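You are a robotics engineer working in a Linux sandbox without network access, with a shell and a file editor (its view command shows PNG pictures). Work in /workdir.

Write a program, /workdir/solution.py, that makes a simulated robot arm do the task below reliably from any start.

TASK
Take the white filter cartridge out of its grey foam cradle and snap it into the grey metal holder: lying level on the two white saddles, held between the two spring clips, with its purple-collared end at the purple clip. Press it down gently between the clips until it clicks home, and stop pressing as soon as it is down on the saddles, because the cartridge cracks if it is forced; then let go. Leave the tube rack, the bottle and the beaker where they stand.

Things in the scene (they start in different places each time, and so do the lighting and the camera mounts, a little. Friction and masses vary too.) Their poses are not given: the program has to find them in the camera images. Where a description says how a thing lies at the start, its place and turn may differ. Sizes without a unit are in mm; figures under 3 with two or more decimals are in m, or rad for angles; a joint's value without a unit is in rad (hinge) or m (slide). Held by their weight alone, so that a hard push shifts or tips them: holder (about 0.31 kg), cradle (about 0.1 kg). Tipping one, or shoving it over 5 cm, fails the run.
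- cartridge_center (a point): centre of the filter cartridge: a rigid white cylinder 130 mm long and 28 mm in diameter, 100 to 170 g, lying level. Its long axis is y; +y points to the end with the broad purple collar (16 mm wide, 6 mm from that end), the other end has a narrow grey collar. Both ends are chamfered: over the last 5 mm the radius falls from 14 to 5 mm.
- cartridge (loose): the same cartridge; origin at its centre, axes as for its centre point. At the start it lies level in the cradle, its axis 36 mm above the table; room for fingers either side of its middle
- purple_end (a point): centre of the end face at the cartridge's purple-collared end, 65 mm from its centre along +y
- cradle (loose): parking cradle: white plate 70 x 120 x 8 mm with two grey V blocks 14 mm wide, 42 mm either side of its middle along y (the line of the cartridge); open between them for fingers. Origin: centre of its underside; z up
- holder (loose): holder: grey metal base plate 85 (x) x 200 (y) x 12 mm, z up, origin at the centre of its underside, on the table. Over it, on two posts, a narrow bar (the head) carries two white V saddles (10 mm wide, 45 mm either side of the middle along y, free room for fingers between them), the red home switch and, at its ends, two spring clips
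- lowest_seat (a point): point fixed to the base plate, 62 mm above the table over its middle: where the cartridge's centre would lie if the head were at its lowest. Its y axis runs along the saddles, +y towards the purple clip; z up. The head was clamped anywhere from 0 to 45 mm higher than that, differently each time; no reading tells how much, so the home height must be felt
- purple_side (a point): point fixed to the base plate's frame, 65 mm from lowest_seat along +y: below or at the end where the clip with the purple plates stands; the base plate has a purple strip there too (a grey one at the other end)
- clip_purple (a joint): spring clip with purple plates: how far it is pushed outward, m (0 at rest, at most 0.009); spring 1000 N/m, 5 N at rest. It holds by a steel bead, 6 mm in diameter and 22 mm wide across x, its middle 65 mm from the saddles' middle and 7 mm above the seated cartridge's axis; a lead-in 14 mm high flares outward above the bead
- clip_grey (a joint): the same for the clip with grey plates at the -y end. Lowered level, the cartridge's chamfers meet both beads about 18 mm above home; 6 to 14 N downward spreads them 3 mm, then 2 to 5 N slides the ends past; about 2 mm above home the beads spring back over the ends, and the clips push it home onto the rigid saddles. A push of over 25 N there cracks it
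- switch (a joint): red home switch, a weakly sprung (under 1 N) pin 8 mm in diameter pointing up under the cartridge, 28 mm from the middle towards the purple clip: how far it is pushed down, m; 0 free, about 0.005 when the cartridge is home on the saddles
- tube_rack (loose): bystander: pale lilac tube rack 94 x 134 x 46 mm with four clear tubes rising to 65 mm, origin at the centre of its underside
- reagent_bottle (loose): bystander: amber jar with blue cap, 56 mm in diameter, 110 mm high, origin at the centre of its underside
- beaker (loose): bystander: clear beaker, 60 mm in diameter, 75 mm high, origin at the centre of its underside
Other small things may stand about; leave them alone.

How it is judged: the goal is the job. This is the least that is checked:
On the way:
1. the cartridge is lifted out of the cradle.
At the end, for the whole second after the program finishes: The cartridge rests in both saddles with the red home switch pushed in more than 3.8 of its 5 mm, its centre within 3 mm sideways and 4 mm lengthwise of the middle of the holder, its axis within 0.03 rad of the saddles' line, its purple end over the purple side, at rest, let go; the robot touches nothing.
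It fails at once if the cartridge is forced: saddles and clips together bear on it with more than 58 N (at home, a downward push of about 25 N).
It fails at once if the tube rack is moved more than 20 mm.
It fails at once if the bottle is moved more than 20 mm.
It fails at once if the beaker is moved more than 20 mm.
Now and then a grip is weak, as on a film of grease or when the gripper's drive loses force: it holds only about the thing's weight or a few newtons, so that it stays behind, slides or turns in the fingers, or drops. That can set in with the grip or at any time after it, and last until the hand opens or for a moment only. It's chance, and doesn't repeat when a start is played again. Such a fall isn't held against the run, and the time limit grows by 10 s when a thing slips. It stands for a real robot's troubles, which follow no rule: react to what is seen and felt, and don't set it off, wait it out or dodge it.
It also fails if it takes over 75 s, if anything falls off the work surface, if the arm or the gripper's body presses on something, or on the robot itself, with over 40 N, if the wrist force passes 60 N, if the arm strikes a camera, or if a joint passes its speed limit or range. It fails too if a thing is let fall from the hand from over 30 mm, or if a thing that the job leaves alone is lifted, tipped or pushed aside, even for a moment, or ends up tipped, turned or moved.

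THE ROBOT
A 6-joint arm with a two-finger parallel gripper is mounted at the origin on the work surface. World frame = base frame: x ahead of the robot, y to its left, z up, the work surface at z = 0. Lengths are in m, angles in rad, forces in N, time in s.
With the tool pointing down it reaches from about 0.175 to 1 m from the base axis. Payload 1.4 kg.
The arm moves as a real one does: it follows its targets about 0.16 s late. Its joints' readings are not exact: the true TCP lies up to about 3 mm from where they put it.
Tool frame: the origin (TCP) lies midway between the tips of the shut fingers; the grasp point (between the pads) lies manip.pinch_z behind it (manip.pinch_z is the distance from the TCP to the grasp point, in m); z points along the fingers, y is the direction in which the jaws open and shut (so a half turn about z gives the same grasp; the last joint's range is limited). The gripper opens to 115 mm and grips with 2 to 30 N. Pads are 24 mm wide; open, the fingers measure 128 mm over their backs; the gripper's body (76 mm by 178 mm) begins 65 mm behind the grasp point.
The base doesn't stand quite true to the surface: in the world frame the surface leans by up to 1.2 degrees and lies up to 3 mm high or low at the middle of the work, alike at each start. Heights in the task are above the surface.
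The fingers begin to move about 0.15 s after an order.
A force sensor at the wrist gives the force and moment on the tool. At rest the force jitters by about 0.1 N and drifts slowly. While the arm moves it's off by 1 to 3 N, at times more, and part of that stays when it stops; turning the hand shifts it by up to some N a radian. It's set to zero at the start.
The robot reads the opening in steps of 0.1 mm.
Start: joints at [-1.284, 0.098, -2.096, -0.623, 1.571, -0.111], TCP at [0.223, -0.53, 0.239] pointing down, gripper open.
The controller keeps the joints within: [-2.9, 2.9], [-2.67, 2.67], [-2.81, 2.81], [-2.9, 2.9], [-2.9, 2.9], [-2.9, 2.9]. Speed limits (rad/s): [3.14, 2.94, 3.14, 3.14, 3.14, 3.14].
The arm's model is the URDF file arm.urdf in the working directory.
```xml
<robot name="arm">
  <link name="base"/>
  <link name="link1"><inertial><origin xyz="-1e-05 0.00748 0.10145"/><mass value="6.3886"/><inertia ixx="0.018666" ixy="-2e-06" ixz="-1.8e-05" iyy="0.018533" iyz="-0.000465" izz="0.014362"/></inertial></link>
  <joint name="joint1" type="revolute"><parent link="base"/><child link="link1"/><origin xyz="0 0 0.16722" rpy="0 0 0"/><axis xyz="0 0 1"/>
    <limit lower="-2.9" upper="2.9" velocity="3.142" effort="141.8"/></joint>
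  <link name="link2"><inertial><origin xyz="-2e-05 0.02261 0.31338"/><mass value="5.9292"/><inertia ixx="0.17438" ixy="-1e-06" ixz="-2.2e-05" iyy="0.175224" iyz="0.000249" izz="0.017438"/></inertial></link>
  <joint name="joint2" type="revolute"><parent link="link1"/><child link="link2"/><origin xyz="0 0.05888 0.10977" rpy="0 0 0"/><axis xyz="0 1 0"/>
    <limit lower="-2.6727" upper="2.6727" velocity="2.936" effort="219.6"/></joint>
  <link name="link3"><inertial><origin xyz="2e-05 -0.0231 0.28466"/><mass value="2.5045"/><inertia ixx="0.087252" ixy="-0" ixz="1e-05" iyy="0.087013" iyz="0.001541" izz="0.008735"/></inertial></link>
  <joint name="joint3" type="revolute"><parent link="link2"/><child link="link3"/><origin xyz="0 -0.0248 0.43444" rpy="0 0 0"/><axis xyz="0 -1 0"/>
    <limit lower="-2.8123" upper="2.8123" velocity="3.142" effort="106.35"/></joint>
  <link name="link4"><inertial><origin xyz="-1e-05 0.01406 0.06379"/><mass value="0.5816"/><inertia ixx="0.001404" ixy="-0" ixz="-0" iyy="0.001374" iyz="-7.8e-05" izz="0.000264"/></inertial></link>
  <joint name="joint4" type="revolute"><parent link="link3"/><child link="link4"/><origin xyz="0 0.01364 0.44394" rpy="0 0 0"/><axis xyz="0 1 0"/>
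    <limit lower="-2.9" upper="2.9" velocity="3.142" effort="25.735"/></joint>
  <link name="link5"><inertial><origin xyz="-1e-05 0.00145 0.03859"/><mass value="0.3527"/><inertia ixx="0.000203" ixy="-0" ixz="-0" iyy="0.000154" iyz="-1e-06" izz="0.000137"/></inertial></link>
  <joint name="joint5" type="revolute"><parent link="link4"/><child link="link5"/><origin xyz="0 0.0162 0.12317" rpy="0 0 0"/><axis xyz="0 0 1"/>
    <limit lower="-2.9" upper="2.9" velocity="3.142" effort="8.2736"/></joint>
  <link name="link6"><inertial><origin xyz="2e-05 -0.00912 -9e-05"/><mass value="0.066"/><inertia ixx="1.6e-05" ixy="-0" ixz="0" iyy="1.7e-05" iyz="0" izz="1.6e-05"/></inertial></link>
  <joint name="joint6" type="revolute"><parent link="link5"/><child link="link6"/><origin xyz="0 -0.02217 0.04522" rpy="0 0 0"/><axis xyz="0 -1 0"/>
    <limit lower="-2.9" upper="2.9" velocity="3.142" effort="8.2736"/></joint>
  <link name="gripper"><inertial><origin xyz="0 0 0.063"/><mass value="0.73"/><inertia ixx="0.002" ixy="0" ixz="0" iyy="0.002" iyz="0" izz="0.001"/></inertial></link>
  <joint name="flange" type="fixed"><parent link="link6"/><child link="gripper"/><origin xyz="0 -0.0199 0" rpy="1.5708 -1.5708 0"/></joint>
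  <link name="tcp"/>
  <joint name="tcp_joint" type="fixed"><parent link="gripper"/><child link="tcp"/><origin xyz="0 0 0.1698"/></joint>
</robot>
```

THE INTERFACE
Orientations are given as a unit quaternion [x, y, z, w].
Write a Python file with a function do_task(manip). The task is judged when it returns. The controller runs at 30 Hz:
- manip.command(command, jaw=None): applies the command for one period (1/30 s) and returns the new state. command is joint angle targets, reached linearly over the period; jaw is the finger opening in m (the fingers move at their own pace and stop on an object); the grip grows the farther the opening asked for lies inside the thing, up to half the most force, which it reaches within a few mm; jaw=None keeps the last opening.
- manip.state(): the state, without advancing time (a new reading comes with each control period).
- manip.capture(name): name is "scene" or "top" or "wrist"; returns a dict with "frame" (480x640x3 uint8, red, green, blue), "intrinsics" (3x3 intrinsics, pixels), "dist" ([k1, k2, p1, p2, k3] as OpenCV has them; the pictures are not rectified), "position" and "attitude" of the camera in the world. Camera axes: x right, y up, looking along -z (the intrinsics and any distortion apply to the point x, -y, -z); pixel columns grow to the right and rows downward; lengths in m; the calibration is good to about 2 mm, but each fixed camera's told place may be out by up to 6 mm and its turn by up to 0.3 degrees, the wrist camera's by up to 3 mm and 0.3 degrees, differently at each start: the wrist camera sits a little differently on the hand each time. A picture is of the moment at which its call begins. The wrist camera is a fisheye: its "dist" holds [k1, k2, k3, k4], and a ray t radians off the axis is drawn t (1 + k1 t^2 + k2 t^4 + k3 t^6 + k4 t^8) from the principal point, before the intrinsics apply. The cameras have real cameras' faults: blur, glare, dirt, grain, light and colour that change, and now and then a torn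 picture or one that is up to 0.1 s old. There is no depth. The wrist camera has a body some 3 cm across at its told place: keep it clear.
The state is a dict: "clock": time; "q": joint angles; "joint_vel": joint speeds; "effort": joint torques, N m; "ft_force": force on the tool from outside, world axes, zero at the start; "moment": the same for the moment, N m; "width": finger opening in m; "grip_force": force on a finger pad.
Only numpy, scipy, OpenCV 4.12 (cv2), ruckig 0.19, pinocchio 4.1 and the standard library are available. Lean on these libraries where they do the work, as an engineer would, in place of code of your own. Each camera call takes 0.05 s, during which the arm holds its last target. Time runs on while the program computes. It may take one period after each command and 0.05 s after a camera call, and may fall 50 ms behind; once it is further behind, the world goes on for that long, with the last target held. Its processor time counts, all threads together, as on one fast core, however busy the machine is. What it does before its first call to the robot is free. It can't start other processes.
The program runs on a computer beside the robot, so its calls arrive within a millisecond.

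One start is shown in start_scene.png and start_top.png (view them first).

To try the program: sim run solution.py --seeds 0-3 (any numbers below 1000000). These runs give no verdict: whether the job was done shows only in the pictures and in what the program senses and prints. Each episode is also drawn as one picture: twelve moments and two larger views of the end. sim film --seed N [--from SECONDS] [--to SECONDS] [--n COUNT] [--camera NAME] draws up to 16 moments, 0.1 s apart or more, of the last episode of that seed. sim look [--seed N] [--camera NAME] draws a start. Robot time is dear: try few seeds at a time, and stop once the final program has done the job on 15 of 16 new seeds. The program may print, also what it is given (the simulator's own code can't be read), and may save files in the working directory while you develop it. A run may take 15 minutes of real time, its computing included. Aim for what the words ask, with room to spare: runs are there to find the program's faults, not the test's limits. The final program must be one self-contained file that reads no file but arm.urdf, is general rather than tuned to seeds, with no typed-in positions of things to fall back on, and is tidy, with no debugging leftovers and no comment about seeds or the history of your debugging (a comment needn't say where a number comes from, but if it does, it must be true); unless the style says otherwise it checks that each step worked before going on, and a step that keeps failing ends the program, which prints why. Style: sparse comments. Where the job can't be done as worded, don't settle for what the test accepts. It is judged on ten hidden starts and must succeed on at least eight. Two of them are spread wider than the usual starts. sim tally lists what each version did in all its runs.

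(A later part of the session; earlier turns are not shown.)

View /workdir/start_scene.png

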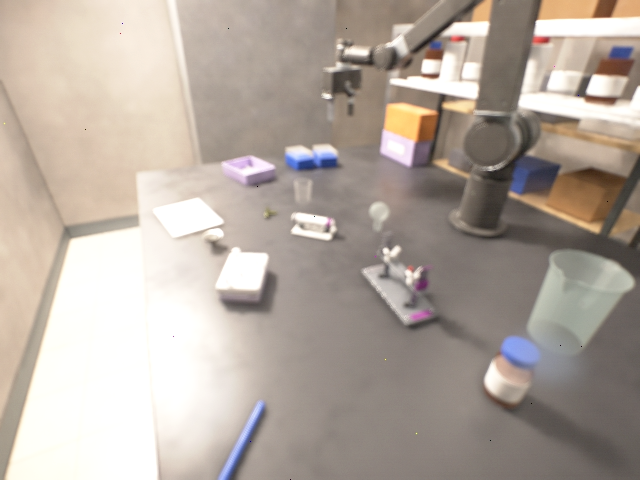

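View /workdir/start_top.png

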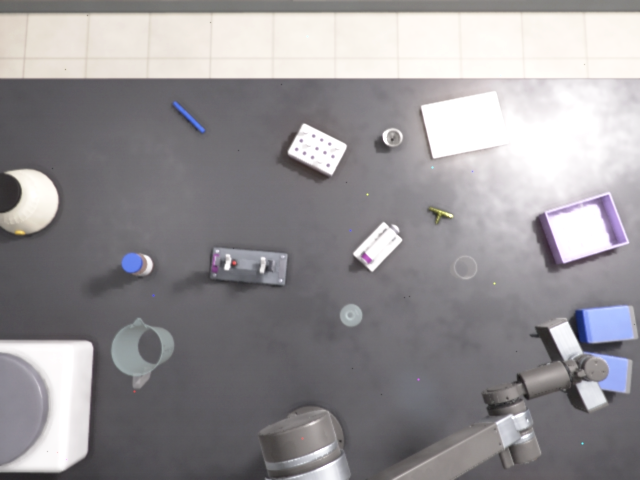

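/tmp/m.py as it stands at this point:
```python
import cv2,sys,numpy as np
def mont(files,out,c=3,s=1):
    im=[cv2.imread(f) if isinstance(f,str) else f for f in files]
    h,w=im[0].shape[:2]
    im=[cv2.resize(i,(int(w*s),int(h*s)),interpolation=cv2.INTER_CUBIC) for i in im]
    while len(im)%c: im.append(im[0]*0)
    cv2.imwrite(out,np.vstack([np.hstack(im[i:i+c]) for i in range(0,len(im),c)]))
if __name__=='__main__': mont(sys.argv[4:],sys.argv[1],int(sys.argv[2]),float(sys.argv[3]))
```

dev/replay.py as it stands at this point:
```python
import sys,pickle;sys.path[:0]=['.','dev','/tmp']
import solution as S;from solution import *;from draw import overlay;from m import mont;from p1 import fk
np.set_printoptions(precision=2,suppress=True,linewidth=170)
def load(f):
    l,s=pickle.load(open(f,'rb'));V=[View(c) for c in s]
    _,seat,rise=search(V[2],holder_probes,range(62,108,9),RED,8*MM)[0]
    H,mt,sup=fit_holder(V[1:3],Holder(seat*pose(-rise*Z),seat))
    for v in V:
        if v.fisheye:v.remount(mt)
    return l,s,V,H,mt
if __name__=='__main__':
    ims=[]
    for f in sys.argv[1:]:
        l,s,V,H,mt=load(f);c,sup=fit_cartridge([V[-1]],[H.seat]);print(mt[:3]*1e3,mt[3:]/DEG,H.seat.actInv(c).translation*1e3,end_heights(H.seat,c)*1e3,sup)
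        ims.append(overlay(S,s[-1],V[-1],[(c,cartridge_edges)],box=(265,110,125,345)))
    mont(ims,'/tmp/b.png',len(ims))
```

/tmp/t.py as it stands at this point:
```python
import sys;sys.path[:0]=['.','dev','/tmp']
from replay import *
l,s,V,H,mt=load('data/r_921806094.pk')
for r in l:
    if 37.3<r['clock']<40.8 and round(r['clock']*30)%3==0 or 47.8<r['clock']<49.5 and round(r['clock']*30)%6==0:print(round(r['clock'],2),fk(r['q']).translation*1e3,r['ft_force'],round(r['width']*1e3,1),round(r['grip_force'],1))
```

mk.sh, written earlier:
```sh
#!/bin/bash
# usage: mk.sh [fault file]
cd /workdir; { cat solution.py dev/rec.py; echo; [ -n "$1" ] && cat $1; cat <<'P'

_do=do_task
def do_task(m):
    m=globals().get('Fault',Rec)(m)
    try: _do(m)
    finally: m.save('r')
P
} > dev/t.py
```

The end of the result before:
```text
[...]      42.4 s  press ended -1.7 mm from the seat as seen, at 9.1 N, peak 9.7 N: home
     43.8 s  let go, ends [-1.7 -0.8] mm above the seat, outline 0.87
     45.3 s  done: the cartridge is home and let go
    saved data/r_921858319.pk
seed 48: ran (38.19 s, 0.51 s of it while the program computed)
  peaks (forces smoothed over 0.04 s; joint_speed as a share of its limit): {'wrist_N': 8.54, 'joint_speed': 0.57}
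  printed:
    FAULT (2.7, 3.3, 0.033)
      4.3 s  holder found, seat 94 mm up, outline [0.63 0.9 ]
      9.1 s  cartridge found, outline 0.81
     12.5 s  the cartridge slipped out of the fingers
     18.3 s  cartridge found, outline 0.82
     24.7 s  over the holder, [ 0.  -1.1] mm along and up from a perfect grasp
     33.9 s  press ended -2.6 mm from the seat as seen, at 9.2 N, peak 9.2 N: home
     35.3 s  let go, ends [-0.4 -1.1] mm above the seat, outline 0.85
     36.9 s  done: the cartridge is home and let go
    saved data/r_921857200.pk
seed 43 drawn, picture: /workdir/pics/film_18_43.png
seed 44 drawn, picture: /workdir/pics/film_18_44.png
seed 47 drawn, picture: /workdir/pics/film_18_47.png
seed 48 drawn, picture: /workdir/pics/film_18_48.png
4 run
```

```bash
cd /workdir; python3 -c "
import sys,pickle;sys.path.insert(0,'/tmp');from m import *
ims=[]
for f in ('921857305','921857280','921858319'):
    l,s=pickle.load(open('data/r_%s.pk'%f,'rb'));ims+=[s[i]['frame'][...,::-1].copy() for i in (9,12,13)]
mont(ims,'/tmp/a.png',3,.8)"
```

View /tmp/a.png

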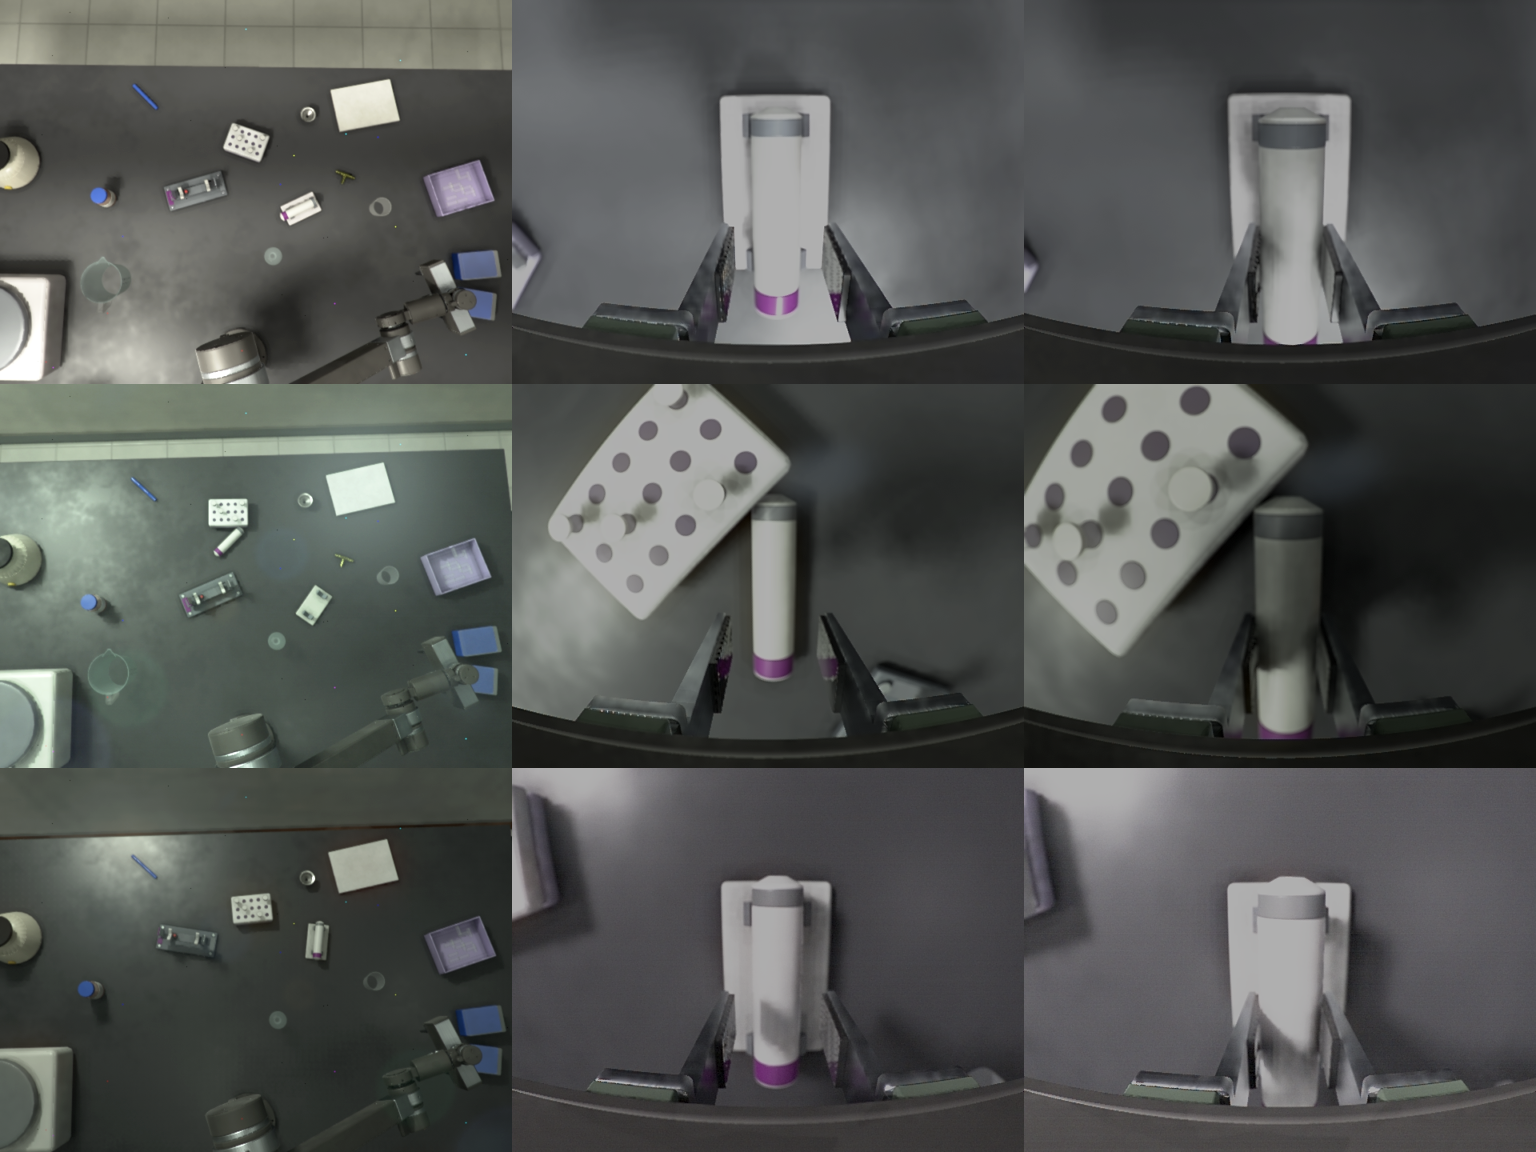

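```bash
cd /workdir; cat > /tmp/t.py <<'E'
import sys,glob;sys.path[:0]=['.','dev','/tmp']
from replay import *
l,s,V,H,mt=load('data/r_921804130.pk')
vs=[V[11],V[12]];c=fit_cartridge(vs,cartridge_candidates(V[12],[14])[:1])[0]
print([round(clutter(vs,apply(c*pose(x*MM*Y),FINGER_ROOM)),2) for x in range(-40,41,10)])
grip=pin.SE3(np.column_stack([-Y,-X,-Z]),-.0115*Z)
for f in sorted(glob.glob('data/r_*')):
    l,s,V,H,mt=load(f);o=[]
    for c,v in zip(s,V):
        if c['s']['grip_force']>1:
            ref=fk(c['s']['q'])*grip.inverse();k,sup=fit_cartridge([v],[ref]);lv=levelled([v],k,ref.rotation[:,2]);o.append('%s %s %.2f'%(end_heights(ref,k)*1e3,ref.actInv(lv).translation[1:]*1e3,sup))
    print(f[-9:],' | '.join(o))
E
python3 /tmp/t.py
cat > /tmp/g.py <<'E'
_pg=Job.plan_grasp
def pg(self,views,c):
    _pg(self,views,c)
    k=int(round(self.holder.base.actInv(self.holder.seat).translation[2]*1e3))
    if k in(64,65,63):
        print('FORCED shift');return c,-.02
    if k>100:
        print('FORCED roll, shift');return c*pose(rotvec=18*DEG*Y),.02
    print('FORCED side');self.side=1;return c,0.
Job.plan_grasp=pg
E
dev/mk.sh /tmp/g.py; sim run dev/t.py --seeds 43,47,11
```

```text
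[np.float32(0.0), np.float32(0.0), np.float32(0.01), np.float32(0.08), np.float32(0.22), np.float32(0.32), np.float32(0.36), np.float32(0.26), np.float32(0.2)]
740176.pk [-0.98  1.24] [-0.6   0.99] 0.73 | [-0.17  0.63] [-0.6   0.54] 0.70
740396.pk [-1.9   0.54] [-0.09  0.25] 0.74 | [-1.03  0.12] [-0.02 -0.04] 0.78
740470.pk [-0.12  0.52] [-0.39  0.45] 0.69 | [ 1.07 -0.17] [-0.43  0.  ] 0.83
740774.pk [-1.67  1.03] [-0.5   0.84] 0.65 | [-2.38 -2.42] [-0.28 -2.42] 0.85
765874.pk [-4.58 -2.08] [ 0.04 -3.45] 0.58
772873.pk [-2.8   1.47] [-0.84  0.95] 0.71 | [0.61 0.67] [-0.89  0.66] 0.82
782766.pk [-3.    1.37] [-0.12  0.74] 0.72 | [-3.03  1.38] [-0.17  0.78] 0.71 | [0.43 0.75] [-0.34  0.72] 0.78
804130.pk [-2.75  0.82] [-0.12  0.32] 0.62
806094.pk [-0.6  0.9] [-0.84  0.75] 0.83 | [-14.7   12.64] [ 0.57 -1.03] 0.37 | [1.68 0.83] [-1.06  0.92] 0.78 | [-0.53  0.48] [-1.04  0.35] 0.82
820211.pk [-2.15  1.31] [0.08 0.75] 0.68 | [0.28 0.33] [0.13 0.32] 0.75
821071.pk [-3.08  0.72] [-0.36  0.3 ] 0.60 | [0.06 0.08] [-0.35  0.08] 0.77
857200.pk [-0.33  0.05] [ 0.03 -0.03] 0.68 | [ 0.97 -2.54] [-0.09 -1.19] 0.51
857280.pk [-0.42  0.94] [-0.93  0.81] 0.83 | [1.41 0.45] [-1.06  0.57] 0.79 | [-0.85  0.13] [-1.  0.] 0.86
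857305.pk [-2.34  1.03] [-0.14  0.54] 0.63 | [-2.84  0.73] [-0.23  0.39] 0.62 | [-0.18  0.1 ] [-0.21  0.06] 0.73
858319.pk [-0.79 -0.66] [-0.31 -0.74] 0.61 | [-1.85 -0.13] [-0.57 -0.62] 0.45 | [ 1.2  -1.73] [-0.61 -0.09] 0.58
seed 43: ran (48.49 s, 0.81 s of it while the program computed)
  peaks (forces smoothed over 0.04 s; joint_speed as a share of its limit): {'wrist_N': 9.4, 'joint_speed': 0.57}
  printed:
      4.4 s  holder found, seat 65 mm up, outline [0.61 0.9 ]
    FORCED shift
      9.0 s  cartridge found, outline 0.70
     14.5 s  the cartridge did not come up firmly and was put back
    FORCED shift
     19.9 s  cartridge found, outline 0.72
     26.3 s  over the holder, [21.9 -7.4] mm along and up from a perfect grasp
     27.9 s  the grasp is too far off to press with: resting it on the beads
     30.9 s  let go, ends [16.7 14.4] mm above the seat, outline 0.78
     39.2 s  press ended -6.2 mm from the seat as seen, at 5.0 N, peak 8.2 N: not home
     40.7 s  let go, ends [ 1.5 -2.2] mm above the seat, outline 0.81
     44.0 s  press ended -3.2 mm from the seat as seen, at 9.4 N, peak 9.4 N: home
     45.5 s  let go, ends [-2.1 -1.7] mm above the seat, outline 0.86
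     47.2 s  done: the cartridge is home and let go
    saved data/r_921879410.pk
seed 47: ran (44.1 s, 0.33 s of it while the program computed)
  peaks (forces smoothed over 0.04 s; joint_speed as a share of its limit): {'wrist_N': 9.79, 'joint_speed': 0.57}
  printed:
      4.5 s  holder found, seat 105 mm up, outline [0.7  0.93]
    FORCED roll, shift
     10.1 s  cartridge found, outline 0.75
     15.1 s  the cartridge did not come up firmly and was put back
    FORCED roll, shift
     21.2 s  cartridge found, outline 0.68
     28.1 s  over the holder, [-20.7   0.6] mm along and up from a perfect grasp
     29.5 s  the grasp is too far off to press with: resting it on the beads
     32.3 s  let go, ends [16.2 15.7] mm above the seat, outline 0.62
     39.9 s  press ended -1.9 mm from the seat as seen, at 9.2 N, peak 9.2 N: home
     41.3 s  let go, ends [-1.9 -1.3] mm above the seat, outline 0.85
     42.8 s  done: the cartridge is home and let go
    saved data/r_921876704.pk
seed 11: ran (30.28 s, 0.27 s of it while the program computed)
  peaks (forces smoothed over 0.04 s; joint_speed as a share of its limit): {'wrist_N': 8.86, 'joint_speed': 0.57}
  printed:
      4.4 s  holder found, seat 88 mm up, outline [0.67 0.93]
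    FORCED side
     11.1 s  cartridge found, outline 0.75
     17.4 s  over the holder, [-0.6 -1.2] mm along and up from a perfect grasp
     26.0 s  press ended -1.8 mm from the seat as seen, at 9.2 N, peak 9.6 N: home
     27.3 s  let go, ends [-1.4  0.3] mm above the seat, outline 0.94
     29.0 s  done: the cartridge is home and let go
    saved data/r_921871616.pk
seed 11 drawn, picture: /workdir/pics/film_21_11.png
seed 43 drawn, picture: /workdir/pics/film_21_43.png
seed 47 drawn, picture: /workdir/pics/film_21_47.png
3 run
```

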